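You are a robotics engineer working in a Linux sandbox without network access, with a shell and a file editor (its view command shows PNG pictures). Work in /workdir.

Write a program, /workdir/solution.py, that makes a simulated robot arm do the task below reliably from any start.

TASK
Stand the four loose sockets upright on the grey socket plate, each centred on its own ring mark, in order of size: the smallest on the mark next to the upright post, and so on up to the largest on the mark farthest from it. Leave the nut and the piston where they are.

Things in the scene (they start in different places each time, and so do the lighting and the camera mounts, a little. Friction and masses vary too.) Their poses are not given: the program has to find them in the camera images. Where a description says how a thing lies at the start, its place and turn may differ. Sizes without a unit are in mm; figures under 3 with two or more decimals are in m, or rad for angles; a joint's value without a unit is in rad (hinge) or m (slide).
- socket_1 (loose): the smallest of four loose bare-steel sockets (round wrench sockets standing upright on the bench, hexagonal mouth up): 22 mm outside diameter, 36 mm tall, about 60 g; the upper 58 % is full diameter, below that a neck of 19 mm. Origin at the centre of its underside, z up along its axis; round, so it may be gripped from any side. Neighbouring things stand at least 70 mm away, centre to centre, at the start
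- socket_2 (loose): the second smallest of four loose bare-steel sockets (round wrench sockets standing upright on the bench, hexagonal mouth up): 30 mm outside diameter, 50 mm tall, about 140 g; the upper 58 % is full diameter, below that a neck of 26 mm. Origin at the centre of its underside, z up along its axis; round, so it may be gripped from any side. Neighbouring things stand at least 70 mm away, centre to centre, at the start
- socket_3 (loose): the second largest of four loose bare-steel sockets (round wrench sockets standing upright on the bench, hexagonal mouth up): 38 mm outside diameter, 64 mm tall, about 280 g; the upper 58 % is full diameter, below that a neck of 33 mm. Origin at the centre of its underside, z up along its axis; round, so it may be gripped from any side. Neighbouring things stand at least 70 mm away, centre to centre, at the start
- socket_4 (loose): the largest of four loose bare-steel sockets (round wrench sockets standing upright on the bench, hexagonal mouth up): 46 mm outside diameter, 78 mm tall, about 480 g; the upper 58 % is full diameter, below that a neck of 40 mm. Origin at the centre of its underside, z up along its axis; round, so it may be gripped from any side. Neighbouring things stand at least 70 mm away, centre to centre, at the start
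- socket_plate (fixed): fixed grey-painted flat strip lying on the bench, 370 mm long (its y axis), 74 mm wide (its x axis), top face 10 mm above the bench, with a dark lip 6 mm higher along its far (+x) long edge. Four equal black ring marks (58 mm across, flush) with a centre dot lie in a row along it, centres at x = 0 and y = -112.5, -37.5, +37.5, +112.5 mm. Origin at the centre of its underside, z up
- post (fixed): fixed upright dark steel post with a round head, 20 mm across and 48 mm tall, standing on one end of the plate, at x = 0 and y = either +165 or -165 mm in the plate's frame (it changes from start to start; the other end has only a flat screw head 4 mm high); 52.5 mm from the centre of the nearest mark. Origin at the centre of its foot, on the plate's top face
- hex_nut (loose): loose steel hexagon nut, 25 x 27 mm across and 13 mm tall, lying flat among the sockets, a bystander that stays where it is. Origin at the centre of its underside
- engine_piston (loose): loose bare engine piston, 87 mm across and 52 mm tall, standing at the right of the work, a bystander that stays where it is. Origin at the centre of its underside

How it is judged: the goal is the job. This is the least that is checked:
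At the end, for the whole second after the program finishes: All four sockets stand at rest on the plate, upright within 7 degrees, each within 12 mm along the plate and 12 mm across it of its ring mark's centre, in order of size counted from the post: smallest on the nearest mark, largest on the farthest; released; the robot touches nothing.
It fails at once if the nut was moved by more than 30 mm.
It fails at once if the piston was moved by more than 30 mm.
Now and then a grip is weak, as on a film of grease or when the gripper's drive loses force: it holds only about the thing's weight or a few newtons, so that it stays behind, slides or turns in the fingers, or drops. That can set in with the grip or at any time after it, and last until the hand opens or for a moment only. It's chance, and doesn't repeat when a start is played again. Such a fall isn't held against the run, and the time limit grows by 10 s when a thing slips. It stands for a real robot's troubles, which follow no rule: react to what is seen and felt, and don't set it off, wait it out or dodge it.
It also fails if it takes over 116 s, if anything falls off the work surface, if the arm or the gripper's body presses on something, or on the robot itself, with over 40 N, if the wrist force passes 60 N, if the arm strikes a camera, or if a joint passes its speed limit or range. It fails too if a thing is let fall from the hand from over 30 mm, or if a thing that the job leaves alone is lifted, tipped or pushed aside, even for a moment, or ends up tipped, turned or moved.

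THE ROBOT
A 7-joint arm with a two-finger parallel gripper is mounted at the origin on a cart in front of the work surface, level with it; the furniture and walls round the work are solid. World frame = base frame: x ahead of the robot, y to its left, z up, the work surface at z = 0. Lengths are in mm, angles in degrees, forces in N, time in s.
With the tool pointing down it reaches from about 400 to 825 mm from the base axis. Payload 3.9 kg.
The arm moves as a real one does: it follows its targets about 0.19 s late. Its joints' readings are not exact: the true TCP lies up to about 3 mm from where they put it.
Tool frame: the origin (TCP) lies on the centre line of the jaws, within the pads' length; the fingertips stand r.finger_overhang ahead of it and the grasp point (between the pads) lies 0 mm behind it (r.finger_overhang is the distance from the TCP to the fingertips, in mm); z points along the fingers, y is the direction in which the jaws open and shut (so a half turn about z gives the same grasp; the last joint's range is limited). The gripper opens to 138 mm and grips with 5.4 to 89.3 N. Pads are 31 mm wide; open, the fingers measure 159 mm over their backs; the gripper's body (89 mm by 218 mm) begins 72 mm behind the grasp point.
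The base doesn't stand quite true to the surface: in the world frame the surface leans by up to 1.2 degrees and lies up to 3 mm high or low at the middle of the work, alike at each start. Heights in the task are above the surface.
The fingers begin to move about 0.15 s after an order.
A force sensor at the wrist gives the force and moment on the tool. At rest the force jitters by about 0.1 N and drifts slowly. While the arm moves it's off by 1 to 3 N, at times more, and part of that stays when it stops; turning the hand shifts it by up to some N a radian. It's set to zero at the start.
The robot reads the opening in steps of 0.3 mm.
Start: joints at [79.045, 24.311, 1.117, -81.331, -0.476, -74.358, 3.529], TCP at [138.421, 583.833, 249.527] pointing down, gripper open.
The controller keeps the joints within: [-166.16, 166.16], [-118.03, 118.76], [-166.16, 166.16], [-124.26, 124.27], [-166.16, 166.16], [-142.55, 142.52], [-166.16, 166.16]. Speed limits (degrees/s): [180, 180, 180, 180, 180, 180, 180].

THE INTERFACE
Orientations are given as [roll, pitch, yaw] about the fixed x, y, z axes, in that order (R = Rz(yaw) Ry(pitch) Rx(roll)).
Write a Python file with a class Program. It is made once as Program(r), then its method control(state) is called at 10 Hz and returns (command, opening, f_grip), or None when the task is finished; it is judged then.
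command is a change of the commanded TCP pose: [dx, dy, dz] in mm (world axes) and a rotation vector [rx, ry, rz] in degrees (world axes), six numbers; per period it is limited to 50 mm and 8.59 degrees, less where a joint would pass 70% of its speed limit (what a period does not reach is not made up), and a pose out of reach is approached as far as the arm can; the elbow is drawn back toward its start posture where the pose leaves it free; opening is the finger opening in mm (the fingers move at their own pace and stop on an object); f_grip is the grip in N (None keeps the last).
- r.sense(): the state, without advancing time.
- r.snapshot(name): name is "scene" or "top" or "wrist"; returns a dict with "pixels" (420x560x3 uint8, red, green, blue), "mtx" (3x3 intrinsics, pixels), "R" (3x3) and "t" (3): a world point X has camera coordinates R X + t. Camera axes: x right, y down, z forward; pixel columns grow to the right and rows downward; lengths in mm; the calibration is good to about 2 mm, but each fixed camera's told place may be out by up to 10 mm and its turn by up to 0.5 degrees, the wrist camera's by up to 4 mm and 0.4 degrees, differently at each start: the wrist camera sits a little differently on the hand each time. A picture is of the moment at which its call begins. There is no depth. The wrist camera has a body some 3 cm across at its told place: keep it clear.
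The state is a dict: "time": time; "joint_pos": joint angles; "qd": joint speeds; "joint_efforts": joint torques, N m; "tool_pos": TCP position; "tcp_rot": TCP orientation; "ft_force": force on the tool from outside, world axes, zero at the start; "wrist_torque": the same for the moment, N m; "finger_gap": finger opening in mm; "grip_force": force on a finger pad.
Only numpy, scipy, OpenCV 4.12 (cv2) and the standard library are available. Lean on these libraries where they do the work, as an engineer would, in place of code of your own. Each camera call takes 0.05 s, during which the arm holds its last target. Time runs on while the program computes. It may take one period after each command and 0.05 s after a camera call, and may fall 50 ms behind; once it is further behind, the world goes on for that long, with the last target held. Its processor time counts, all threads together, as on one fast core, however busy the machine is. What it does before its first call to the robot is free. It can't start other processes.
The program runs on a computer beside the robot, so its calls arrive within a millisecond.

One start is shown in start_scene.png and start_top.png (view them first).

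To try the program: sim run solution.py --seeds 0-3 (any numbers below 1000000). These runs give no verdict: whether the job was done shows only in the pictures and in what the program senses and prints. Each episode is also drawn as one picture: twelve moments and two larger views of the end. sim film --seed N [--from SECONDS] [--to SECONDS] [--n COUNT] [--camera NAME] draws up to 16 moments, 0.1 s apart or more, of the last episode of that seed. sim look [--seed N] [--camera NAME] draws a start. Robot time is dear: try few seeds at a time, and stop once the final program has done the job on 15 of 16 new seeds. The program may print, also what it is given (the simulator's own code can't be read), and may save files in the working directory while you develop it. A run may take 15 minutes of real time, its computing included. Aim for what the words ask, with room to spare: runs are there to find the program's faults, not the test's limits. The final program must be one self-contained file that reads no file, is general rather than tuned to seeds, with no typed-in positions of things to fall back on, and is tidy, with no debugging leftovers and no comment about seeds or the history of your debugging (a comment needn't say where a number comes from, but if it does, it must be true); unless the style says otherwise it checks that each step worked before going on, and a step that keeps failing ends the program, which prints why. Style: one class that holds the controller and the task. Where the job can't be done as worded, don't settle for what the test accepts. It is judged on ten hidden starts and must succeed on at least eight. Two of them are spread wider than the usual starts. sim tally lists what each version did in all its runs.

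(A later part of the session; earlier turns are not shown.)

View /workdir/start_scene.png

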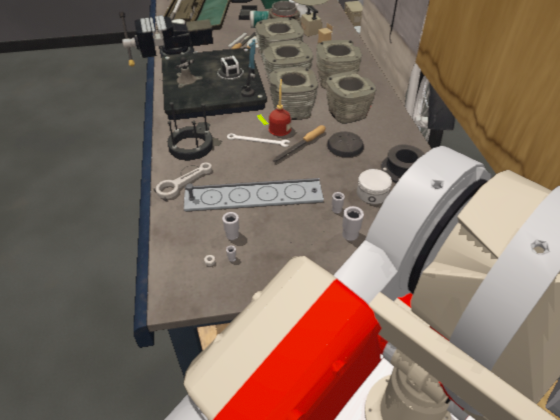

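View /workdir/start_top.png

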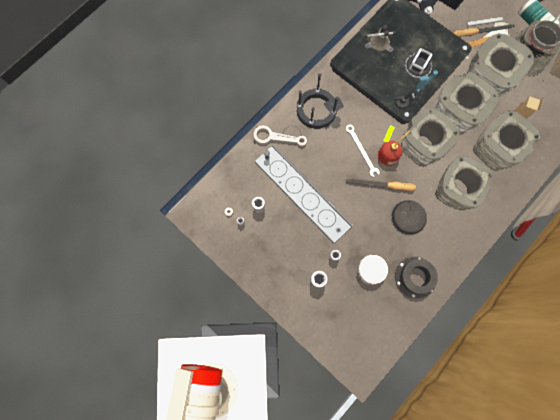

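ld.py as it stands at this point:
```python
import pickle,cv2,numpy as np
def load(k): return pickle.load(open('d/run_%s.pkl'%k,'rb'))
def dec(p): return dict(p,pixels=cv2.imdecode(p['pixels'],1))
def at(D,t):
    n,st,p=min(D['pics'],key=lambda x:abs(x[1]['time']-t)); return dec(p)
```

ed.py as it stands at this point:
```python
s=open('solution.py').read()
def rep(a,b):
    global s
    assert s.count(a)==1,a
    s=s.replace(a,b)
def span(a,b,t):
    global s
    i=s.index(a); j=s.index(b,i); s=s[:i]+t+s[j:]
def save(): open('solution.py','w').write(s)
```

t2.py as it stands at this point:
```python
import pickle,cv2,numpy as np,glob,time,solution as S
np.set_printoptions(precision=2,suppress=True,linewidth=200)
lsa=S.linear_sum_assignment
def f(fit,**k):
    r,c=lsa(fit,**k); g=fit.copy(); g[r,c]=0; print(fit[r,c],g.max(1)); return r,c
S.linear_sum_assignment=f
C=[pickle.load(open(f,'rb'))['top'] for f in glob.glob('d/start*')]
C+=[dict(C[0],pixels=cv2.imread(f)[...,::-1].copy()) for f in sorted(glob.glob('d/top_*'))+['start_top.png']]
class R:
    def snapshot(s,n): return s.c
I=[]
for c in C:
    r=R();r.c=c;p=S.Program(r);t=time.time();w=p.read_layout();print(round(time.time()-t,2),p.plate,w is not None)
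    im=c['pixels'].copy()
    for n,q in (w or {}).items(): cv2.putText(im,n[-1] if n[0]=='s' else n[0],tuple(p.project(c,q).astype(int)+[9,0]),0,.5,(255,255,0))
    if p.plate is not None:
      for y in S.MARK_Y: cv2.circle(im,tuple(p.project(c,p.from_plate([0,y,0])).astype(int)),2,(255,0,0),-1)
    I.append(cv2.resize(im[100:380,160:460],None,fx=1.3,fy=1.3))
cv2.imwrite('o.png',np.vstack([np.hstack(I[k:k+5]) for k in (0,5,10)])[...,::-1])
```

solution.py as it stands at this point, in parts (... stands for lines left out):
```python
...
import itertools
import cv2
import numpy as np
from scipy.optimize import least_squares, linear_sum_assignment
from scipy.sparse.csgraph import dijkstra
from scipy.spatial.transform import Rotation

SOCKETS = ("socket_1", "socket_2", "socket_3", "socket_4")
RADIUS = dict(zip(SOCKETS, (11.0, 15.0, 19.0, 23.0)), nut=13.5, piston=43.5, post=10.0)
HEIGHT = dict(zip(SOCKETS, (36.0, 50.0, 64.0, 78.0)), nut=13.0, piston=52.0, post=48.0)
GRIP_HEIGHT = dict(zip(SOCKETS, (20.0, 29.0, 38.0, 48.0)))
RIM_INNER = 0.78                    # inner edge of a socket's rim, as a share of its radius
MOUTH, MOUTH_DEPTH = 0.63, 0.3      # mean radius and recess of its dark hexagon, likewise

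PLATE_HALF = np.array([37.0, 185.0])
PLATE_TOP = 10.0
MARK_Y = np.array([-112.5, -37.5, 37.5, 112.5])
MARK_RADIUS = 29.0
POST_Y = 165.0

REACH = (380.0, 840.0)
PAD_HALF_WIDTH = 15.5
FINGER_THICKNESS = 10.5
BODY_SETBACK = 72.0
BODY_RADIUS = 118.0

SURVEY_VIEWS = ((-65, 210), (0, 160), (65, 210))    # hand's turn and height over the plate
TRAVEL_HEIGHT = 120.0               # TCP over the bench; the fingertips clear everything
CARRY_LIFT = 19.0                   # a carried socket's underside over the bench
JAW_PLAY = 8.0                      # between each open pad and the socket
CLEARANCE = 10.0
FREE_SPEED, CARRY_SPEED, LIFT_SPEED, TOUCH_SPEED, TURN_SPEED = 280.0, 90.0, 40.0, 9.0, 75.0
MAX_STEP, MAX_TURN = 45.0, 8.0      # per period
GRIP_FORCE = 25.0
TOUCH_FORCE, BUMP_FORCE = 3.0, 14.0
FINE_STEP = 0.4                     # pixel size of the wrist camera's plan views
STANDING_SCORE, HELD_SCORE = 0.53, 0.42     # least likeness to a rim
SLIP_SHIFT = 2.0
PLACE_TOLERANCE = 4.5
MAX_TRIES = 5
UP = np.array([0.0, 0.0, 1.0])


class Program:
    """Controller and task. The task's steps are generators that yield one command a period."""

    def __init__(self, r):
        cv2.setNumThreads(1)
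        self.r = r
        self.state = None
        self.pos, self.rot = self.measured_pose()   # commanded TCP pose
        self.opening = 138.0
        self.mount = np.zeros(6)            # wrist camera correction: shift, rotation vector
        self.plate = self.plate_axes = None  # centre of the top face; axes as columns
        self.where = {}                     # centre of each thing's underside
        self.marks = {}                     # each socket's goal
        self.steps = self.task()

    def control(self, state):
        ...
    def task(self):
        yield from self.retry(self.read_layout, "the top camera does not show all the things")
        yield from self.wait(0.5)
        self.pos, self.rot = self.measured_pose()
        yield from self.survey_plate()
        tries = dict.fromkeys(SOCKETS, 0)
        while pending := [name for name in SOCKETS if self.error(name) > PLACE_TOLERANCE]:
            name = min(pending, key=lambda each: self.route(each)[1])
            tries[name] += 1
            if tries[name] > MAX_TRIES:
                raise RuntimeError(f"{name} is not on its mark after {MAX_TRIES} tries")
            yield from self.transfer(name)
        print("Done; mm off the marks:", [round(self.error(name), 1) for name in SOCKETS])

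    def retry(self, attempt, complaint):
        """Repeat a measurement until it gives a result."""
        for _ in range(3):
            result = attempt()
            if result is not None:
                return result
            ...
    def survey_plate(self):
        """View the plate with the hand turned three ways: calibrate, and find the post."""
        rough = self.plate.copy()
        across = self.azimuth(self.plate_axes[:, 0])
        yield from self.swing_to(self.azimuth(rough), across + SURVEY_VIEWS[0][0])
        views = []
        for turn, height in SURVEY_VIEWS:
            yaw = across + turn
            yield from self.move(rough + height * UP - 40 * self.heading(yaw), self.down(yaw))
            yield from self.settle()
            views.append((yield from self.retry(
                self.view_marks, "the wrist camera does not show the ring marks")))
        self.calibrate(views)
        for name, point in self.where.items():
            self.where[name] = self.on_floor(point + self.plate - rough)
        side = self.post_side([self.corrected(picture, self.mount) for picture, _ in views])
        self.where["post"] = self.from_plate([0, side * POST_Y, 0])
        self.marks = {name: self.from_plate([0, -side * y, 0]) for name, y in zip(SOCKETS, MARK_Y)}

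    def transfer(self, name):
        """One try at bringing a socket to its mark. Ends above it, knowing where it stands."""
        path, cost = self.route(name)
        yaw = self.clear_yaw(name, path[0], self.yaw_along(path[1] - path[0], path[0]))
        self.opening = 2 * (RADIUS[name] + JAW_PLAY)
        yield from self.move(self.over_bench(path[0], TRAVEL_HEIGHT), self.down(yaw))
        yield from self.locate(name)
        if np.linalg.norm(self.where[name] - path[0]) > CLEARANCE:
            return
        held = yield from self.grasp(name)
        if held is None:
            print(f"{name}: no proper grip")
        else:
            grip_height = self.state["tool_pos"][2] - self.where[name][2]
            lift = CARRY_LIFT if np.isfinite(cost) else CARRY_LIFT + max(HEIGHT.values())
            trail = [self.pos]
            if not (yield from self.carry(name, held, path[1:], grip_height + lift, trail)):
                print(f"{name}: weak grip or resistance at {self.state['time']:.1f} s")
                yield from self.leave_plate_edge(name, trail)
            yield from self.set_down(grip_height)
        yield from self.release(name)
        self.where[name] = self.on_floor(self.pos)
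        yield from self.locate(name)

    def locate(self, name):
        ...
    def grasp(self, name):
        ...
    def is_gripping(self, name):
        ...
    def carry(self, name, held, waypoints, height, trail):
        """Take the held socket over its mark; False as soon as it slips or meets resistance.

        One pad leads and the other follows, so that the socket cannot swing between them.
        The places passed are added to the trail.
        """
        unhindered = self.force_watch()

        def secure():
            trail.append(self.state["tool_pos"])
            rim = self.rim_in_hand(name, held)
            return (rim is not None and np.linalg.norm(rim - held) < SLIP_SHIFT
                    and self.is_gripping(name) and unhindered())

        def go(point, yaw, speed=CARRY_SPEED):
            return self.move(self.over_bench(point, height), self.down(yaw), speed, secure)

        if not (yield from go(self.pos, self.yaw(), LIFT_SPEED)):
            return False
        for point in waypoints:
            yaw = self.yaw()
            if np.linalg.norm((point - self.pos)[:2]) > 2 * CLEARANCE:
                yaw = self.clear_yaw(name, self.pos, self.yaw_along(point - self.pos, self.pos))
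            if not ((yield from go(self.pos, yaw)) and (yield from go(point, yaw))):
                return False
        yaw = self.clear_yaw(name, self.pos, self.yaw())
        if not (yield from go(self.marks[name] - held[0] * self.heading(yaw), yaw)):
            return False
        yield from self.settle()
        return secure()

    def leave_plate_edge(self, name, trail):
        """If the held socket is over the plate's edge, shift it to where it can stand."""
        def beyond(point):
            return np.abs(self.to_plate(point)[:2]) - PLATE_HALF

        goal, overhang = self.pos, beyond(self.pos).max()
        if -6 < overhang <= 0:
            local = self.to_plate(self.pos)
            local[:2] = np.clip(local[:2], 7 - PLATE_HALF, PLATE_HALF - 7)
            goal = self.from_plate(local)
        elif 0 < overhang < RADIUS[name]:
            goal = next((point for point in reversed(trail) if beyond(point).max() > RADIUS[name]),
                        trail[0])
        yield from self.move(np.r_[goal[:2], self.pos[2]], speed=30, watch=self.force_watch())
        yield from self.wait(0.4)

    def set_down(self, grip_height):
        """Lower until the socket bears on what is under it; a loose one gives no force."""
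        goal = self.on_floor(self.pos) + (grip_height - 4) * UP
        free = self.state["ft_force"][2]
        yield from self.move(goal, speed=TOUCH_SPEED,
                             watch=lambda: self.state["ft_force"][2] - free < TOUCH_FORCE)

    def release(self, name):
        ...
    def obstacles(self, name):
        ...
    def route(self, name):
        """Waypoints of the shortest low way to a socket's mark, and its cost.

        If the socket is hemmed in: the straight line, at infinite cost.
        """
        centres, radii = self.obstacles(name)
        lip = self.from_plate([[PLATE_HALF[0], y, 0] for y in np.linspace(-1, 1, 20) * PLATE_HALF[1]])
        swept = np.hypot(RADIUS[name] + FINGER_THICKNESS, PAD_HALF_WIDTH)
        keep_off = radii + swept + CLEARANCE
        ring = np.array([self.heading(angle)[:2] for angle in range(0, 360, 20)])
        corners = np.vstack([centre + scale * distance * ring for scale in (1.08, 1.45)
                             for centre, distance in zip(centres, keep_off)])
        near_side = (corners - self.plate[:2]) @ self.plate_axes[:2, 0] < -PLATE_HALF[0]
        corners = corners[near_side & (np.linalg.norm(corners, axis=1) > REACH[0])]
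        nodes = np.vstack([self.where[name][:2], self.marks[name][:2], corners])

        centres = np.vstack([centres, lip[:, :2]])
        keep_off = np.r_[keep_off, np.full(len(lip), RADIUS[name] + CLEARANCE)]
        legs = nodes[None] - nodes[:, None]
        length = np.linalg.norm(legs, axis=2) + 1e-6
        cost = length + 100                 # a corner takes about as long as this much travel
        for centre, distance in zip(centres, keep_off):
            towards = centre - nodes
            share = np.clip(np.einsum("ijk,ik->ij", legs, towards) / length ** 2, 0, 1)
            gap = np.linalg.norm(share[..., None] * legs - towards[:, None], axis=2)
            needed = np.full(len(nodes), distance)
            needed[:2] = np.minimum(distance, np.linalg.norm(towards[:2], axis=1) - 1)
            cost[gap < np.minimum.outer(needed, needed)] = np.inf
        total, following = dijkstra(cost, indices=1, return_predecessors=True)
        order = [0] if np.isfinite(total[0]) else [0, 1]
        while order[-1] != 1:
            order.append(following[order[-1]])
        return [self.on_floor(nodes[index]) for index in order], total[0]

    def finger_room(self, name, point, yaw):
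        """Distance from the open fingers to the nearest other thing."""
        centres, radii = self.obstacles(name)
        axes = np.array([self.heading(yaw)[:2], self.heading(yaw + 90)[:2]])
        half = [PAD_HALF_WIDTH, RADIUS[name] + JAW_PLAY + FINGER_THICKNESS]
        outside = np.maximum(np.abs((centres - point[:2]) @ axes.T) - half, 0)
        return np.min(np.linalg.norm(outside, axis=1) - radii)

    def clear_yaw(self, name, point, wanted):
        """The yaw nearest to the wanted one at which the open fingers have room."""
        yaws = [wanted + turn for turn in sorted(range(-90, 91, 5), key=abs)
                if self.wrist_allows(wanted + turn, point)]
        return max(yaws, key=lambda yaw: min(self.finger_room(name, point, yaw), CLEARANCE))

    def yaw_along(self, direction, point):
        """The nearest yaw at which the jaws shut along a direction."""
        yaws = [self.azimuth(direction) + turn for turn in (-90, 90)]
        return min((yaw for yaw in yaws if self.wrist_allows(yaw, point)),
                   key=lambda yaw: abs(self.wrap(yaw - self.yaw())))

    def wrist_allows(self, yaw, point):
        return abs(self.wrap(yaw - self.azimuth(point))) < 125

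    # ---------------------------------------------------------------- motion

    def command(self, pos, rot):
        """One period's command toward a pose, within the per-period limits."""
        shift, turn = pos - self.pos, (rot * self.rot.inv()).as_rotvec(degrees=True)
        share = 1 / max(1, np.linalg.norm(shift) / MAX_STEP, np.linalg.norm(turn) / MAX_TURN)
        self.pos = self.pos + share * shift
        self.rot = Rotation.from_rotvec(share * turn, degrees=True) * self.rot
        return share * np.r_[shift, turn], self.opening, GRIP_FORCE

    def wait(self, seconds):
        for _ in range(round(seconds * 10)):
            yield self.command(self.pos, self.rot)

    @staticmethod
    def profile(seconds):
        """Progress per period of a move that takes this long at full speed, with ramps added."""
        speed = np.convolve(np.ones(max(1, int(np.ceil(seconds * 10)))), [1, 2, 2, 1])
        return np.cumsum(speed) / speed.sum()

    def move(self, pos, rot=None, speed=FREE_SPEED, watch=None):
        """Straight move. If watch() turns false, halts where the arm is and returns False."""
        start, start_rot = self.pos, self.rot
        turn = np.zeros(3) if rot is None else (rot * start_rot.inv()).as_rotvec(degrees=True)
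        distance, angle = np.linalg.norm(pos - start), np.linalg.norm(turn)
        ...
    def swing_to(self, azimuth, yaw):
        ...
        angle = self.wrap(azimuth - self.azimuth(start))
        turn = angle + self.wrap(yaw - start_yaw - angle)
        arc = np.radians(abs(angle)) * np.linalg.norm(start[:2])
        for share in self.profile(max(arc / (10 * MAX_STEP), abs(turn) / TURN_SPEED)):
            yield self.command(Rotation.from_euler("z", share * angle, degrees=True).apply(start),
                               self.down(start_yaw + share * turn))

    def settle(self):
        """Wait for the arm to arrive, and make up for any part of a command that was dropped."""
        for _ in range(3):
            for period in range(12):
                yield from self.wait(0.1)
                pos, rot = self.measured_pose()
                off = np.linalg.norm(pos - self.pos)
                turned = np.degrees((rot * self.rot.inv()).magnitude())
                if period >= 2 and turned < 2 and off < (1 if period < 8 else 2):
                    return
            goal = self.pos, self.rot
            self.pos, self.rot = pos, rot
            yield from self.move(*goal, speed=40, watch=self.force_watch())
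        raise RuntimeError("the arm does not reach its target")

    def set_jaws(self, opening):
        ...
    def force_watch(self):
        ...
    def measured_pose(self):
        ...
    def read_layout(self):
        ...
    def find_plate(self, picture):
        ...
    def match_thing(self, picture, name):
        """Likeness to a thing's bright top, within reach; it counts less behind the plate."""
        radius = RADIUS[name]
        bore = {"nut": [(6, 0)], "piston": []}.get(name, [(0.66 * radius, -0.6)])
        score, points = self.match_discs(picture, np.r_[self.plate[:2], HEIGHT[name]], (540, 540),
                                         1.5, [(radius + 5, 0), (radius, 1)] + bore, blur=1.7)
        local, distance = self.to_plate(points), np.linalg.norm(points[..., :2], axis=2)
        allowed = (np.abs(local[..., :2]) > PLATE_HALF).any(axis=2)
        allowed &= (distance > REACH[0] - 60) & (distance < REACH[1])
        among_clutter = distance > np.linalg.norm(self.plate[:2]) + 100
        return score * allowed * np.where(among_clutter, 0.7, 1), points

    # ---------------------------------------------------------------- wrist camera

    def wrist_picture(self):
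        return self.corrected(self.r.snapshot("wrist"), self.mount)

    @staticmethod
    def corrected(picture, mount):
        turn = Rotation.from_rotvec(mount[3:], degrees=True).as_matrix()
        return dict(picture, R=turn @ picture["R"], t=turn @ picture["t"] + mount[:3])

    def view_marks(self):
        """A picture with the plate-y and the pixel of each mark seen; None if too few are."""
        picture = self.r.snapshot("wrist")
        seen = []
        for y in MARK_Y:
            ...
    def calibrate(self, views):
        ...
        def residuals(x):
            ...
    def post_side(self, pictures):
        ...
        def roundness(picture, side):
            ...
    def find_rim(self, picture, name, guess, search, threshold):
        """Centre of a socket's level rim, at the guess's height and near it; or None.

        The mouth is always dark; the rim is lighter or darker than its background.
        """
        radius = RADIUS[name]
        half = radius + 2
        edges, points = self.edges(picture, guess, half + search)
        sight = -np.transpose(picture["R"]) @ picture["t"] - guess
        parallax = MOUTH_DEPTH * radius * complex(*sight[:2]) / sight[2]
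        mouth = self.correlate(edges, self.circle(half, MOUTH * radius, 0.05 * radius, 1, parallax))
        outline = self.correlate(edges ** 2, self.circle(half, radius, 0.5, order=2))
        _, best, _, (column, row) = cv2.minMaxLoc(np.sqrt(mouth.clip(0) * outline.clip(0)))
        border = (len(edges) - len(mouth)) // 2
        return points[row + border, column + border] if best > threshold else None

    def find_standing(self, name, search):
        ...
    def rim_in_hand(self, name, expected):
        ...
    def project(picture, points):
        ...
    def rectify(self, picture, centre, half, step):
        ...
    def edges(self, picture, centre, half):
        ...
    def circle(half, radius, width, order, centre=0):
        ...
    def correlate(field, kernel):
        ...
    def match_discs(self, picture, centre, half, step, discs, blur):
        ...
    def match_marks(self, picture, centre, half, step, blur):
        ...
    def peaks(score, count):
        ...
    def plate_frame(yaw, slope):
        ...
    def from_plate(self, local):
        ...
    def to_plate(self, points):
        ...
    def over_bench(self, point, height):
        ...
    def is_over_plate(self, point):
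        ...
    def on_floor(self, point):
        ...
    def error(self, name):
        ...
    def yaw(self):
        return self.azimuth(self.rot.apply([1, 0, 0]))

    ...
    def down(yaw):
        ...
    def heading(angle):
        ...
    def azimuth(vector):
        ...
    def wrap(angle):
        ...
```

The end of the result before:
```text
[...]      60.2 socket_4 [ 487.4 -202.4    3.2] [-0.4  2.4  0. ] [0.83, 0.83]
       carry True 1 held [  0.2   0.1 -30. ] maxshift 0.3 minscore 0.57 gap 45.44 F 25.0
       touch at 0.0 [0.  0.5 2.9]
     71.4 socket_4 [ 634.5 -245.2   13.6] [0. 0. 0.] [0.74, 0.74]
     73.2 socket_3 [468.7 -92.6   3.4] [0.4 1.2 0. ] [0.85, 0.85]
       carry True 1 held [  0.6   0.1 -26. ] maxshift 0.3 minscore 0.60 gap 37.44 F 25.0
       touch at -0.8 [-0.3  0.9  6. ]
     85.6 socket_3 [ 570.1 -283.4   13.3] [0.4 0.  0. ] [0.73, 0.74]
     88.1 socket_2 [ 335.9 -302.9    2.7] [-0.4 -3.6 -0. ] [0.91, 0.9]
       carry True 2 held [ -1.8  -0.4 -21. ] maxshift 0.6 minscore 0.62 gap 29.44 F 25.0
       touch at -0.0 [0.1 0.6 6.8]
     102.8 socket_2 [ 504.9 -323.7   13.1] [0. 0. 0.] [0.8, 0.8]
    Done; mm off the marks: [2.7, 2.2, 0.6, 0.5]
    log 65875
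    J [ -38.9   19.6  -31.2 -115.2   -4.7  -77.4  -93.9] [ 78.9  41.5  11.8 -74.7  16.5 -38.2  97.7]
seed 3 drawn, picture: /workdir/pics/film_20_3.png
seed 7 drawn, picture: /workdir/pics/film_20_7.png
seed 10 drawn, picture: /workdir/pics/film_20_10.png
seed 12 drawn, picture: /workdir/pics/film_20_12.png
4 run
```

```bash
cd /workdir; python3 -c "
from ld import *
np.set_printoptions(precision=1,suppress=True)
I=[cv2.resize(at(load(k),t)['pixels'][210:350,220:360],None,fx=3,fy=3) for k,t in [(65875,15),(65875,16.6),(65875,24.8),(65875,26),(96787,60),(96787,66.7),(96787,81.3),(96787,20)]]
cv2.imwrite('o.png',np.vstack([np.hstack(I[k:k+4]) for k in (0,4)])[...,::-1])
D=load(96787)
for st,p in D['log']:
  if 19<st['time']<21.7: print('%.2f'%st['time'],p,st['tool_pos'],st['ft_force'],round(st['grip_force'],1),st['finger_gap'])
print(*[r[1][:2] for r in D['rims'] if r[0]<22]);print(*[r[1][:2] for r in D['rims'] if 57<r[0]<67]);print(*[r[1][:2] for r in load(65875)['rims'] if r[0]<27])
"
```

View /workdir/o.png

```text
19.10 [ 454.7 -363.6   67.4] [ 437.  -355.5   67.2] [ 0.3 -0.3 -5.8] 25.0 45.44
19.25 [ 458.8 -365.5   67.4] [ 445.  -359.2   67.2] [ 0.1 -0.7 -5.4] 25.0 45.44
19.40 [ 460.1 -366.1   67.4] [ 452.1 -362.5   67.2] [ 0.2 -0.3 -6. ] 25.0 45.44
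19.55 [ 460.1 -366.1   67.4] [ 456.8 -364.7   67.2] [ 0.4 -0.2 -6. ] 25.0 45.44
19.70 [ 460.1 -366.1   67.4] [ 459.  -365.7   67.2] [-0.1 -0.3 -5.8] 25.0 45.44
19.80 [ 460.1 -366.1   67.4] [ 459.5 -366.    67.3] [ 0.  -0.3 -5.6] 25.0 45.44
19.90 [ 460.1 -366.1   67.3] [ 459.7 -366.1   67.5] [-0.7  0.1 -3. ] 25.0 45.44
20.05 [ 460.1 -366.1   66.9] [ 459.4 -365.9   67.4] [ 0.  -0.2 -5.2] 25.0 45.44
20.15 [ 460.1 -366.1   66.1] [ 459.5 -365.7   67.2] [ 0.1  0.1 -6.3] 25.0 45.44
20.25 [ 460.1 -366.1   65.3] [ 459.8 -365.9   67.2] [ 0.1 -0.2 -6.2] 25.0 45.44
20.35 [ 460.1 -366.1   64.4] [ 460.  -365.9   66.6] [-0.1 -0.3 -6. ] 25.0 45.44
20.45 [ 460.1 -366.1   63.5] [ 460.5 -366.2   66.1] [ 0.  -0.3 -5.7] 25.0 45.44
20.55 [ 460.1 -366.1   62.7] [ 460.8 -366.5   65.4] [ 0.1 -0.3 -6. ] 25.0 45.44
20.65 [ 460.1 -366.1   61.8] [ 461.2 -366.7   64.9] [-0.   0.  -4.7] 25.0 45.44
20.75 [ 460.1 -366.1   60.9] [ 461.2 -366.7   64.9] [-0.1  0.2 -0.7] 25.0 45.44
20.85 [ 461.2 -366.8   64.8] [ 461.2 -366.8   64.8] [-0.3  0.3  3.6] 25.0 45.44
20.95 [ 461.2 -366.8   64.8] [ 461.2 -366.7   64.8] [-1.5  1.5  7.9] 25.0 45.44
21.05 [ 461.2 -366.8   64.8] [ 461.2 -366.7   64.8] [-1.6  1.7  8.1] 25.0 45.44
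21.15 [ 461.2 -366.8   64.8] [ 461.4 -366.8   64. ] [-0.3 -0.6 -0.8] 0.0 51.52
21.25 [ 461.2 -366.8   64.8] [ 461.3 -366.7   64.6] [-0.3 -0.3  1.1] 0.0 60.800000000000004
21.35 [ 461.2 -366.8   64.8] [ 460.9 -366.5   64.4] [-0.2  0.1  0.6] 0.0 61.760000000000005
21.45 [ 461.2 -366.8   65.2] [ 460.9 -366.4   64. ] [-0.2 -0.1 -0.9] 0.0 62.080000000000005
21.55 [ 461.2 -366.8   66.2] [ 461.1 -366.6   64.1] [ 0.3 -0.3 -0.6] 0.0 62.080000000000005
21.65 [ 461.2 -366.8   67.8] [ 461.  -366.5   64.4] [ 0.  -0.5  0.7] 0.0 62.080000000000005
[-0.2 -1. ] [-0.1 -1.3] [-0.1 -1.3] [-0.1 -1.3] [-0.1 -1.3] [-0.1 -1.3] [-0.1 -1.3] [-0.1 -1.3] [-0.1 -1.3] [-0.1 -1.3] [-0.1 -1.3] [-0.1 -1.3] [-0.1 -1.3] [-0.1 -1.3] [-0.1 -1.3] [-0.1 -1.3] [-0.1 -1.3] [-0.1 -1.3] [-0.1 -1.3] [-0.1 -1.3] [-0.1 -1.3] [-0.1 -1.3] [-0.1 -1.3] [-0.1 -1.3] [-0.1 -1.3] [-0.1 -1.3] [-0.1 -1.3] [-0.1 -1.3] [ 0.  -0.9] [-0.1 -1.3] [ 0.7 -1.2]
[-1.  -0.3] [-0.8 -0.5] [-0.8 -0.5] [-0.8 -0.5] [-0.8 -0.5] [-0.8 -0.1] [-1.2 -0.1] [-1.2 -0.1] [-0.8 -0.1] [-0.8 -0.1] [-0.8 -0.1] [-0.8 -0.1] [-0.8 -0. ] [-0.8 -0. ] [-1.2 -0.1] [-0.8 -0. ] [-0.8 -0. ] [-0.8 -0.4] [-1.2 -0.1] [-1.2 -0.1] [-1.2 -0.1] [-1.2 -0.1] [-1.2 -0.1] [-1.2 -0.1] [-1.2 -0.1] [-1.2 -0.1] [-1.2 -0.1] [-1.2 -0. ] [-1.1 -0. ] [-1.5  0.1] [-1.6 -0.2] [-1.8 -0.4] [-1.8 -0.3] [-1.8 -0.2] [-1.4 -2.2] [-1.1 -0.5] [-1.4 -1.9] [-1.4 -1.9] [-1.4 -1.9] [-1.5 -1.9] [-1.5 -1.9] [-1.2 -0.1] [-1.4 -1.9] [-1.4 -1.9] [-1.4 -1.9] [-1.4 -1.9] [-1.4 -1.9] [-1.3 -2.3]
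[-0.8 -0.7] [-0.7 -0.4] [-0.7 -0.4] [-0.5 -0.7] [-0.5 -0.7] [-0.5 -0.7] [-1.  -0.6] [-0.5 -0.7] [-1.  -0.6] [-0.7 -0.4] [-0.5 -0.7] [-0.5 -0.7] [-0.5 -0.7] [-0.7 -0.4] [-0.5 -0.7] [-0.5 -0.7] [-0.5 -0.7] [-2.5  0.4] [-0.8 -0.7] [-0.7 -0.4] [-0.7 -0.4] [-0.7 -0.4] [-0.7 -0.4] [-0.7 -0.4] [-0.7 -0.4] [-0.7 -0.4] [-0.7 -0.4] [-2.9  0.2]
```

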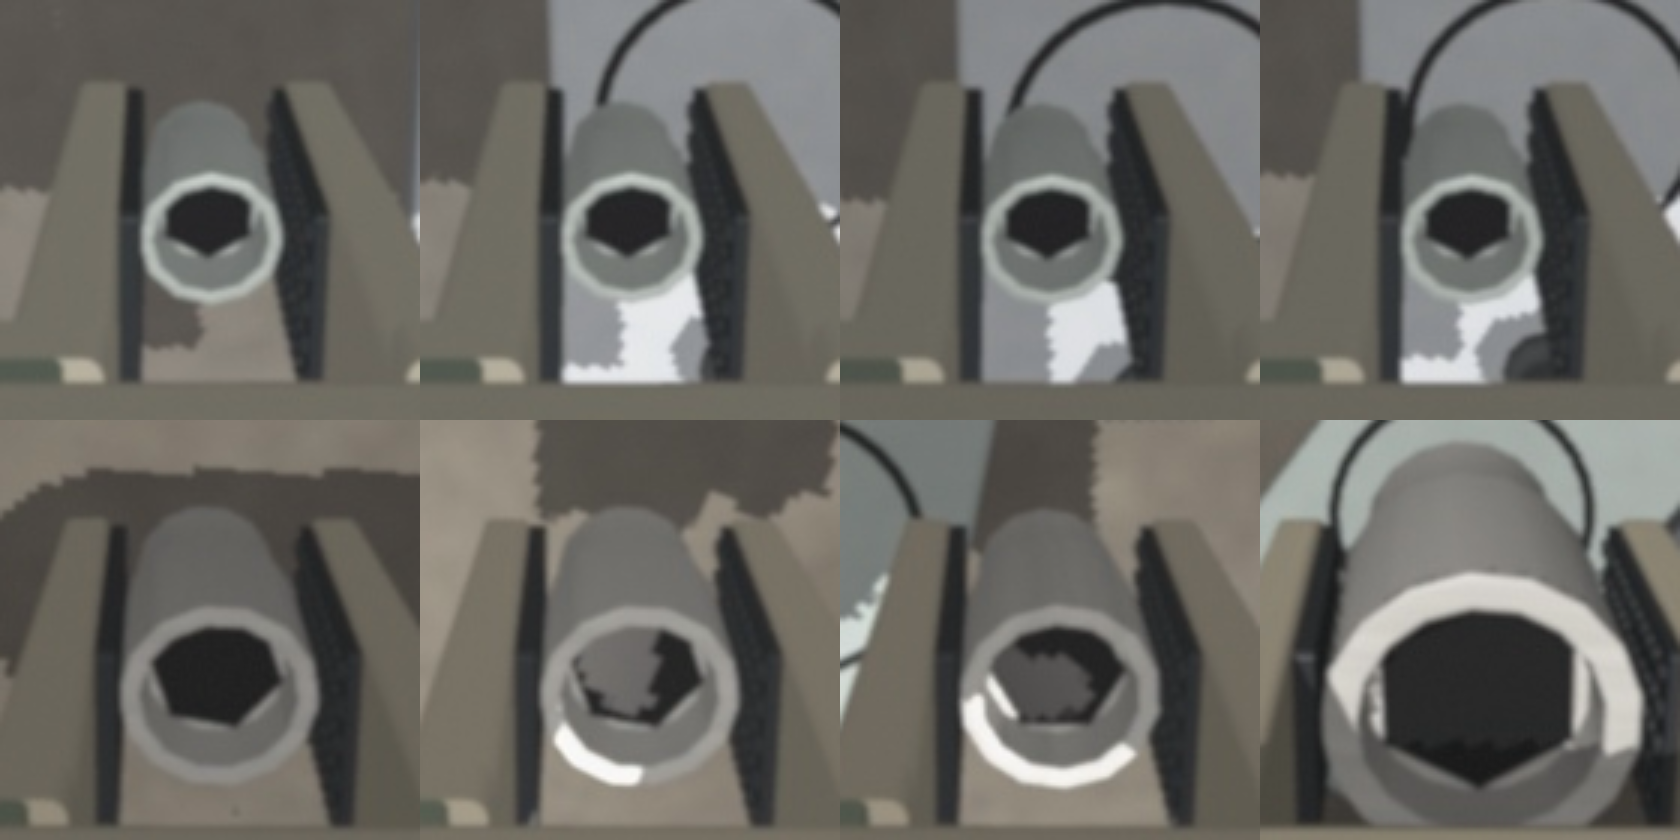

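```bash
cd /workdir; python3 - <<'E'
from ed import *
rep("        outline = self.correlate(edges ** 2, self.circle(half, radius, 0.5, order=2))\n","""        rim = sum(self.circle(half, share * radius, 0.5, order=2) for share in (1, RIM_INNER)) / 2
        outline = self.correlate(edges ** 2, rim)
""")
save()
E
cat > t3.py <<'E'
from ld import *
import glob,sys,solution as S
from scipy.spatial.transform import Rotation as Rot
np.set_printoptions(precision=2,suppress=True,linewidth=200)
exec(sys.argv[1])
m=cv2.minMaxLoc;SC=[]
def f(a):
    r=m(a);b=a.copy();cv2.circle(b,r[3],30,0,-1);SC.append((r[1],b.max()));return r
cv2.minMaxLoc=f
class R:
    finger_overhang=11
    st=dict(tool_pos=[0,0,0],tcp_rot=[0,0,0])
    def sense(s): return s.st
    def snapshot(s,n): return s.q
for k in [f[6:-4] for f in glob.glob('d/run_*')]:
    D=load(k);r=R();p=S.Program(r);p.__dict__.update(D['v'])
    O=[];H=[];held=None
    for _,st,q in D['pics'][4:]:
        r.st,r.q=st,dec(q)
        g=st['finger_gap']/2; tp=st['tool_pos']
        if tp[2]>110:
            held=None
            n=min(S.SOCKETS,key=lambda n:abs(S.RADIUS[n]+8-g)); p.find_rim(p.wrist_picture(),n,p.on_floor(tp)+S.UP*S.HEIGHT[n],50,0); O.append(SC[-1])
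        else:
            n=min(S.SOCKETS,key=lambda n:abs(S.RADIUS[n]-g))
            if held is None: held=p.rim_in_hand(n,np.array([0,0,tp[2]-p.on_floor(tp)[2]-S.HEIGHT[n]])); H.append([])
            x=p.rim_in_hand(n,held); H[-1].append((99 if x is None else np.linalg.norm(x-held),SC[-1][0]))
    print(k,'stand %.2f/%.2f'%(np.min(O,0)[0],np.max(O,0)[1]),'hand',*['%.1f/%.2f'%(np.max(v,0)[0],np.min(v,0)[1]) for v in H])
E
for a in "pass" "S.RIM_INNER=.8" "S.MOUTH_DEPTH=.42" "S.MOUTH_DEPTH=.36;S.MOUTH=.6"; do (python3 t3.py "$a" > "r_$a.txt" )& done; wait; tail r_*.txt; rm r_*.txt
```

```text
==> r_S.MOUTH_DEPTH=.36;S.MOUTH=.6.txt <==
72493 stand 0.82/0.52 hand 0.3/0.79 0.3/0.75 0.3/0.79 0.6/0.71
10386 stand 0.82/0.44 hand 0.3/0.76 0.3/0.77 0.3/0.78 0.3/0.67
65875 stand 0.81/0.58 hand 0.3/0.68 0.6/0.67 0.6/0.67 0.3/0.67 0.3/0.66 0.3/0.71 0.3/0.82 0.3/0.78
76832 stand 0.68/0.44 hand 0.3/0.67 0.3/0.78 0.3/0.75 0.3/0.74
96787 stand 0.76/0.39 hand 1.0/0.72 0.3/0.80 0.3/0.70 0.3/0.66 0.3/0.75 0.3/0.73

==> r_S.MOUTH_DEPTH=.42.txt <==
72493 stand 0.79/0.51 hand 0.3/0.66 0.3/0.69 0.3/0.69 0.6/0.61
10386 stand 0.80/0.44 hand 0.3/0.71 0.3/0.70 0.3/0.69 0.3/0.58
65875 stand 0.78/0.59 hand 0.6/0.63 1.2/0.63 1.2/0.63 1.2/0.63 1.7/0.63 0.3/0.61 0.3/0.70 2.6/0.60
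76832 stand 0.67/0.46 hand 0.3/0.58 0.3/0.74 0.3/0.69 0.3/0.68
96787 stand 0.73/0.43 hand 0.8/0.61 0.3/0.66 1.4/0.63 2.2/0.52 0.3/0.58 1.8/0.55

==> r_S.RIM_INNER=.8.txt <==
72493 stand 0.71/0.50 hand 0.3/0.62 0.3/0.68 0.3/0.61 0.6/0.51
10386 stand 0.75/0.43 hand 0.3/0.68 0.3/0.65 0.3/0.62 0.3/0.49
65875 stand 0.74/0.57 hand 1.9/0.67 1.7/0.66 1.7/0.65 1.8/0.65 1.8/0.66 0.3/0.52 0.3/0.61 3.2/0.62
76832 stand 0.59/0.45 hand 0.3/0.51 0.3/0.71 0.3/0.60 0.3/0.64
96787 stand 0.70/0.43 hand 1.4/0.51 0.3/0.58 1.5/0.65 2.3/0.55 1.0/0.57 0.3/0.57

==> r_pass.txt <==
72493 stand 0.74/0.50 hand 0.3/0.63 0.3/0.68 0.3/0.64 0.3/0.56
10386 stand 0.78/0.44 hand 0.3/0.68 0.3/0.66 0.3/0.65 0.3/0.55
65875 stand 0.75/0.59 hand 2.1/0.66 1.7/0.66 1.7/0.65 1.7/0.65 1.4/0.66 0.3/0.56 0.3/0.63 3.0/0.62
76832 stand 0.65/0.45 hand 0.3/0.56 0.3/0.72 0.3/0.64 0.3/0.65
96787 stand 0.70/0.42 hand 1.0/0.54 0.3/0.60 1.0/0.65 2.3/0.55 2.1/0.56 0.3/0.56
```

```bash
cd /workdir; python3 - <<'E'
from ed import *
rep("0.63, 0.3      #","0.6, 0.36      #")
rep("0.53, 0.42     #","0.6, 0.45      #")
save()
E
cat > t4.py <<'E'
import numpy as np,time,solution as S
class R:
    finger_overhang=11
    def sense(s): return dict(tool_pos=[0,0,0],tcp_rot=[180,0,0])
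g=np.random.default_rng(0);hem=0;room=[];legs=[];T=0;Ls=[]
for it in range(300):
    p=S.Program(R());p.plate=np.array([590,-280,10.])+np.r_[g.uniform(-50,50,2),0];p.plate_axes=p.plate_frame(g.uniform(-72,-30),0)
    p.where['piston']=np.r_[g.uniform(290,440),g.uniform(-530,-450),0]
    for n in S.SOCKETS+('nut',):
        while 1:
            q=g.uniform(410,600)*p.heading(g.uniform(-55,5))
            if (abs(p.to_plate(q)[:2])-S.PLATE_HALF).max()>S.RADIUS[n]+10 and all(np.linalg.norm(q-w)>(90 if k=='piston' else 70) for k,w in p.where.items()):break
        p.where[n]=q
    sd=g.choice([-1,1]);p.where['post']=p.from_plate([0,165*sd,0]);p.marks={n:p.from_plate([0,-sd*y,0]) for n,y in zip(S.SOCKETS,S.MARK_Y)}
    P=list(S.SOCKETS);L=0
    while P:
        t=time.time();n=min(P,key=lambda e:p.route(e)[1]);T=max(T,time.time()-t);w,c=p.route(n);hem+=not np.isfinite(c);legs.append(len(w)-1);L+=min(c,1000)
        room+=[p.finger_room(n,x,p.clear_yaw(n,x,p.yaw_along(w[1]-w[0],x))) for x in (w[0],w[-1])]
        p.where[n]=p.marks[n];P.remove(n)
    Ls.append(L)
print(hem,min(room),np.bincount(legs),T,np.percentile(Ls,[50,90,99,100]))
E
python3 t4.py
cat > inj.py <<'E'

Base2=Program
class Program(Base2):
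    """Imitated loss of grip: the jaws slacken in mid-carry."""
    slack=None; n=None; done=()
    def carry(s,n,*a):
        s.n=n; s.p0=s.pos.copy(); r=yield from super().carry(n,*a); s.n=None; return r
    def control(s,st):
        if s.slack: st=dict(st,grip_force=25.)
        c=super().control(st)
        if c is None: return c
        if c[1]>0: s.slack=None
        if s.n in WHEN and s.n not in s.done and np.linalg.norm((st['tool_pos']-s.p0)[:2])>10 and (abs(s.to_plate(st['tool_pos'])[:2])-PLATE_HALF).max()<WHEN[s.n]:
            s.done+=(s.n,); s.slack=2*RADIUS[s.n]+1; print('INJECT',s.n,st['time'])
        return (c[0],s.slack or c[1],c[2])
E
(cat solution.py hook.py inj.py; echo "WHEN=dict(socket_1=25,socket_4=40,socket_2=14)") > dev.py; rm d/run_*; sim run dev.py --seeds 3
```

```text
6 10.01035768851067 [  0 785 366  47   1   1] 0.14013981819152832 [1565.89623185 1896.91729209 2206.67107811 2387.76689133]
seed 3: ran (118.92 s, 0.92 s of it while the program computed)
  peaks (forces smoothed over 0.04 s; joint_speed as a share of its limit): {'wrist_N': 9.1, 'joint_speed': 0.41}
  printed:
    cal [4, 4, 4] [ 0.2 -0.1 -1.5 -0.   0.   0. ] [ 566. -327.   10.] [ 566.6 -319.5   12.5] slope 0.13 yaw -49
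     11.6 socket_4 [ 471.4 -272.7    2.4] [ 0.8 -1.2 -0. ] [0.69, 0.69]
    INJECT socket_4 16.4667
       carry False 1 held [  0.2   0.2 -30. ] maxshift 99.0 minscore 0.44 gap 47.040000000000006 F 25.0
    socket_4: weak grip or resistance at 16.9 s
       touch at -4.0 [-0.1 -2.   0.9]
     22.9 socket_4 [ 473.  -321.4    2.3] [-1.6 -0.8 -0. ] [0.69, 0.69]
     24.1 socket_4 [ 473.  -321.4    2.3] [0. 0. 0.] [0.69, 0.69]
       carry False 1 held [  0.2   0.2 -30. ] maxshift 2.8 minscore 0.52 gap 45.44 F 25.0
    socket_4: weak grip or resistance at 29.7 s
       touch at 6.3 [0.6 0.1 0.5]
     33.3 socket_4 [ 480.9 -382.    12.3] [ 0.4 -0.4  0. ] [0.7, 0.71]
     33.8 socket_4 [ 480.9 -382.    12.3] [0. 0. 0.] [0.7, 0.71]
       carry True 1 held [  0.2   0.2 -30. ] maxshift 0.3 minscore 0.66 gap 45.44 F 25.0
       touch at -0.0 [0.4 0.1 3.3]
     42.5 socket_4 [ 482.8 -394.8   12.2] [ 0.4 -0.4  0. ] [0.71, 0.7]
     44.5 socket_1 [ 417.4 -339.1    2.2] [ 0.8 -1.6 -0. ] [0.84, 0.84]
    INJECT socket_1 50.125
       carry False 1 held [  0.1   0.3 -10. ] maxshift 7.4 minscore 0.68 gap 23.040000000000003 F 25.0
    socket_1: weak grip or resistance at 50.6 s
       touch at -4.0 [-0.2 -0.8 -0.3]
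     56.4 socket_1 [ 504.7 -304.9    2.4] [ 0.4 -0.8 -0. ] [0.84, 0.84]
     57.1 socket_1 [ 504.7 -304.9    2.4] [-0. -0. -0.] [0.83, 0.83]
       carry False 1 held [  0.1   0.3 -10.2] maxshift 0.3 minscore 0.80 gap 21.76 F 1.6
    socket_1: weak grip or resistance at 60.2 s
       touch at -4.0 [-0.3 -0.6  0. ]
     64.0 socket_1 [ 504.6 -305.     2.4] [-0. -0. -0.] [0.83, 0.83]
     64.3 socket_1 [ 504.6 -305.     2.4] [-0. -0. -0.] [0.83, 0.83]
       carry True 1 held [  0.5   0.4 -10.2] maxshift 0.3 minscore 0.79 gap 21.44 F 25.0
       touch at 0.5 [-0.2 -0.5  5.2]
     75.7 socket_1 [ 651.4 -245.8   12.8] [-0.  -0.4 -0. ] [0.8, 0.8]
     78.5 socket_3 [ 448.6 -185.3    2.5] [ 2.  -0.8  0. ] [0.76, 0.76]
       carry True 2 held [  0.9   0.5 -26. ] maxshift 0.3 minscore 0.76 gap 37.44 F 25.0
       touch at -0.5 [0.4 0.4 3.7]
     92.4 socket_3 [ 539.5 -344.8   12.4] [1.2 0.4 0. ] [0.79, 0.79]
     94.0 socket_2 [ 508.6 -123.4    2.7] [ 2.  -0.4  0. ] [0.85, 0.85]
    INJECT socket_2 102.625
       carry False 2 held [  0.6   0.3 -21. ] maxshift 2.8 minscore 0.60 gap 31.040000000000003 F 25.0
    socket_2: weak grip or resistance at 103.1 s
       touch at -4.0 [ 0.6 -0.2 -0.3]
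     107.7 socket_2 [ 589.4 -263.7   12.6] [0.8 0.4 0. ] [0.79, 0.79]
     108.4 socket_2 [ 589.4 -263.7   12.6] [0. 0. 0.] [0.78, 0.78]
       carry True 1 held [  0.6   0.3 -21. ] maxshift 0.3 minscore 0.73 gap 29.44 F 25.0
       touch at -0.2 [0.7 0.6 6.1]
     117.5 socket_2 [ 595.5 -295.3   12.6] [ 0.4 -0.4  0. ] [0.78, 0.78]
    Done; mm off the marks: [0.8, 0.9, 1.1, 1.0]
    log 76832
    J [ -39.3   17.4  -30.4 -113.9   -6.9  -77.6  -65.6] [ 78.9  44.5  14.7 -70.3  15.9 -39.9  85.8]
seed 3 drawn, picture: /workdir/pics/film_21_3.png
1 run
```

```bash
cd /workdir; python3 - <<'E'
from ed import *
import ed
span('        tries = dict.fromkeys','    def retry','''        tries = dict.fromkeys(SOCKETS, 0)
        while self.pending():
            name = min(self.pending(), key=lambda each: self.route(each)[1])
            tries[name] += 1
            if tries[name] > MAX_TRIES:
                raise RuntimeError(f"{name} is not on its mark after {MAX_TRIES} tries")
            yield from self.transfer(name)
            if not self.pending():
                yield from self.inspect_plate()
        print("Done; mm off the marks:", [round(self.error(name), 1) for name in SOCKETS])

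    def pending(self):
        return [name for name in SOCKETS if self.error(name) > PLACE_TOLERANCE]

''')
rep('    def transfer(','''    def inspect_plate(self):
        """Measure all four sockets again, in case one was disturbed after it was placed."""
        self.opening = FULL_OPENING
        yield from self.move(self.plate + 180 * UP - 40 * self.plate_axes[:, 0],
                             self.azimuth(self.plate_axes[:, 0]))
        yield from self.settle()
        for name in SOCKETS:
            self.where[name] = yield from self.retry(
                lambda: self.find_standing(name, 20), f"{name} is no longer seen on its mark")

    def transfer(''')
rep("self.opening = 138.0","self.opening = FULL_OPENING")
rep("PAD_HALF_WIDTH = 15.5","FULL_OPENING = 138.0\nPAD_HALF_WIDTH = 15.5")
rep("REACH = (380.0, 840.0)","REACH = (400.0, 825.0)")
rep("REACH[0] - 60)","REACH[0] - 80)")
span('    def move(','    def settle','''    def move(self, pos, yaw=None, speed=FREE_SPEED, watch=None):
        """Straight move. If watch() turns false, halts where the arm is and returns False."""
        start, start_yaw = self.pos, self.yaw()
        turn = 0 if yaw is None else self.unwound(yaw, pos) - start_yaw
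        distance = np.linalg.norm(pos - start)
        if distance < 0.7 and abs(turn) < 2:
            return True
        for share in self.profile(max(distance / speed, abs(turn) / TURN_SPEED)):
            yield self.command(start + share * (pos - start), self.down(start_yaw + share * turn))
            if watch and not watch():
                yield self.command(self.measured_pose()[0], self.rot)
                return False
        return True

    def swing_to(self, point, yaw):
        """Turn the arm about the base to face a point, and the hand to a yaw on the way."""
        start, start_yaw = self.pos, self.yaw()
        angle = self.azimuth(point) - self.azimuth(start)
        turn = self.unwound(yaw, point) - start_yaw
        arc = np.radians(abs(angle)) * np.linalg.norm(start[:2])
        for share in self.profile(max(arc / (10 * MAX_STEP), abs(turn) / TURN_SPEED)):
            yield self.command(Rotation.from_euler("z", share * angle, degrees=True).apply(start),
                               self.down(start_yaw + share * turn))

''')
rep("self.swing_to(self.azimuth(rough),","self.swing_to(rough,")
rep("self.heading(yaw), self.down(yaw))","self.heading(yaw), yaw)")
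rep("TRAVEL_HEIGHT), self.down(yaw))","TRAVEL_HEIGHT), yaw)")
rep("height), self.down(yaw), speed","height), yaw, speed")
rep("goal = self.pos, self.rot","goal = self.pos, self.yaw()")
span('    def clear_yaw','    # ---------------------------------------------------------------- motion','''    def clear_yaw(self, name, point, wanted):
        """The yaw nearest to the wanted one at which the open fingers have room."""
        yaws = [wanted + turn for turn in sorted(range(-90, 91, 5), key=abs)
                if abs(wanted + turn - self.azimuth(point)) < WRIST_RANGE]
        return max(yaws, key=lambda yaw: min(self.finger_room(name, point, yaw), CLEARANCE))

    def yaw_along(self, start, end):
        """The nearest yaw at which the jaws shut along a leg and that the wrist can keep on it."""
        middle = (start + end) / 2
        yaws = [self.unwound(self.azimuth(end - start) + turn, middle) for turn in (-90, 90)]
        return min((yaw for yaw in yaws if abs(yaw - self.azimuth(middle)) < WRIST_RANGE - 30),
                   key=lambda yaw: abs(yaw - self.yaw()))

    def lift_over(self, name, start, end):
        """Lift at which a socket clears all that stands near the straight way."""
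        way = np.linspace(start[:2], end[:2], 100)
        tops = [self.to_plate(point)[2] + PLATE_TOP + HEIGHT[other]
                for other, point in self.where.items()
                if other != name and np.linalg.norm(way - point[:2], axis=1).min()
                < RADIUS[other] + self.swept_radius(name) + CLEARANCE]
        return max(CARRY_LIFT, max(tops, default=0) + CLEARANCE)

    @staticmethod
    def swept_radius(name):
        """Radius round a held socket and the fingers on it."""
        return np.hypot(RADIUS[name] + FINGER_THICKNESS, PAD_HALF_WIDTH)

''')
rep("""        swept = np.hypot(RADIUS[name] + FINGER_THICKNESS, PAD_HALF_WIDTH)
        keep_off = radii + swept + CLEARANCE""","        keep_off = radii + self.swept_radius(name) + CLEARANCE")
rep("self.from_plate([[PLATE_HALF[0], y, 0] for y in np.linspace(-1, 1, 20) * PLATE_HALF[1]])","self.from_plate(np.linspace([1, -1, 0], [1, 1, 0], 20) * np.r_[PLATE_HALF, 0])")
rep("self.yaw_along(path[1] - path[0], path[0])","self.yaw_along(path[0], path[1])")
rep("self.yaw_along(point - self.pos, self.pos)","self.yaw_along(self.pos, point)")
rep("else CARRY_LIFT + max(HEIGHT.values())","else self.lift_over(name, *path)")
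rep("FULL_OPENING = 138.0","WRIST_RANGE = 138.0                 # the hand's yaw either side of the arm's direction\nFULL_OPENING = 138.0")
rep("        return self.azimuth(self.rot.apply([1, 0, 0]))\n",'''        return self.unwound(self.azimuth(self.rot.apply([1, 0, 0])), self.pos)

    def unwound(self, yaw, point):
        """The same yaw within a half turn of the arm's direction, where the wrist's range is."""
        facing = self.azimuth(point)
        return facing + (yaw - facing + 180) % 360 - 180
''')
rep('''
    @staticmethod
    def wrap(angle):
        return (angle + 180) % 360 - 180
''','')
span('    def leave_plate_edge','    def set_down','''    def seek_flat_ground(self, name, trail):
        """If the held socket is over the plate's edge or a thing, go to where it can stand."""
        def overhang(point):
            return np.max(np.abs(self.to_plate(point)[:2]) - PLATE_HALF)

        def is_free(point):
            return (not -6 < overhang(point) < RADIUS[name]
                    and self.finger_room(name, point, self.yaw()) > 2)

        if -6 < overhang(self.pos) <= 0:
            inside = np.clip(self.to_plate(self.pos)[:2], 7 - PLATE_HALF, PLATE_HALF - 7)
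            goal = self.from_plate(np.r_[inside, 0])
        else:
            goal = next(filter(is_free, reversed(trail + [self.pos])), trail[0])
        yield from self.move(np.r_[goal[:2], self.pos[2]], speed=30, watch=self.force_watch())
        yield from self.wait(0.4)

''')
rep("self.leave_plate_edge(","self.seek_flat_ground(")
rep("MAX_TRIES = 5","MAX_TRIES = 6")
save()
E
grep -n "wrap\|wrist_allows" solution.py; awk 'length>100' solution.py; python3 t2.py | grep -c True; sed -i 's/p.yaw_along(w\[1\]-w\[0\],x)/p.yaw_along(w[0],w[1])/' t4.py; python3 t4.py
(cat solution.py hook.py; cat <<'E'
B3=Program
class Program(B3):
    def route(s,n):
        p,c=super().route(n)
        return ([p[0],p[-1]],np.inf) if n=='socket_2' else (p,c)
E
) > dev.py; sim run dev.py --seeds 1
```

```text
        self.mount, self.plate, self.plate_axes = fit.x[:6], fit.x[6:9], self.plate_frame(*fit.x[9:])
        return cv2.matchTemplate(grey, template, cv2.TM_CCOEFF_NORMED), points[size:-size, size:-size]
0
7 10.01035768851067 [  0 786 366  47   1] 0.13398313522338867 [1565.89623185 1896.91729209 2206.67107811 2387.76689133]
seed 1: ran (86.67 s, 0.62 s of it while the program computed)
  peaks (forces smoothed over 0.04 s; joint_speed as a share of its limit): {'wrist_N': 6.66, 'joint_speed': 0.41}
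  printed:
    cal [4, 4, 4] [-1.5  1.2 -1.  -0.1 -0.1 -0. ] [ 593. -192.   10.] [ 603.2 -204.6   12.3] slope 0.08 yaw -39
     11.0 socket_3 [ 521.8 -170.7    2.3] [-0.4  2.4  0. ] [0.87, 0.87]
       carry True 1 held [  0.8  -0.6 -26. ] maxshift 0.3 minscore 0.81 gap 37.44 F 25.0
       touch at -0.1 [0.2 0.3 1.9]
     21.7 socket_3 [ 579.8 -234.1   12.3] [0.4 0.8 0. ] [0.83, 0.83]
     24.3 socket_1 [ 369.2 -235.8    2.1] [-0.  -1.2 -0. ] [0.93, 0.93]
       carry True 1 held [ -0.1  -0.3 -16. ] maxshift 0.3 minscore 0.73 gap 21.44 F 25.0
       touch at 1.3 [-1.2  1.6  7.1]
     39.4 socket_1 [ 674.1 -117.2   12.5] [0.4 0.4 0. ] [0.85, 0.84]
     41.6 socket_4 [512.8 -36.9   2.4] [-0.4  1.2  0. ] [0.89, 0.89]
       carry True 2 held [  0.6  -0.3 -30. ] maxshift 0.3 minscore 0.75 gap 45.44 F 25.0
       touch at -1.1 [-0.2  0.6  1.7]
     57.0 socket_4 [ 534.5 -291.8   12.2] [1.2 1.2 0. ] [0.83, 0.83]
     59.2 socket_2 [ 468.3 -396.7    2. ] [ 1.6 -1.6 -0. ] [0.86, 0.86]
       carry True 1 held [  0.   -0.3 -21. ] maxshift 0.3 minscore 0.75 gap 29.44 F 25.0
       touch at 1.5 [-1.3  1.4  5.5]
     84.1 socket_2 [ 626.3 -175.5   12.4] [-0.4  0.4  0. ] [0.88, 0.88]
     85.2 socket_1 [ 673.3 -116.8   12.5] [-0.8  0.4 -0. ] [0.87, 0.87]
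     85.2 socket_2 [ 625.9 -175.5   12.4] [-0.4 -0.  -0. ] [0.92, 0.92]
     85.2 socket_3 [ 580.6 -234.9   12.3] [ 0.8 -0.8 -0. ] [0.91, 0.9]
     85.2 socket_4 [ 534.9 -292.2   12.2] [ 0.4 -0.4 -0. ] [0.89, 0.89]
    Done; mm off the marks: [0.6, 0.8, 1.4, 2.3]
    log 49334
    J [ -36.6   19.9  -29.1 -117.4   -5.4  -77.2  -61.2] [ 78.9  44.3  12.9 -75.1  15.3 -36.   88.7]
seed 1 drawn, picture: /workdir/pics/film_22_1.png
1 run
Traceback (most recent call last):
  File "/workdir/t2.py", line 13, in <module>
    r=R();r.c=c;p=S.Program(r);t=time.time();w=p.read_layout();print(round(time.time()-t,2),p.plate,w is not None)
                  ~~~~~~~~~^^^
  File "/workdir/solution.py", line 60, in __init__
    self.pos, self.rot = self.measured_pose()   # commanded TCP pose
                         ~~~~~~~~~~~~~~~~~~^^
  File "/workdir/solution.py", line 406, in measured_pose
    state = self.r.sense()
            ^^^^^^^^^^^^
AttributeError: 'R' object has no attribute 'sense'
```

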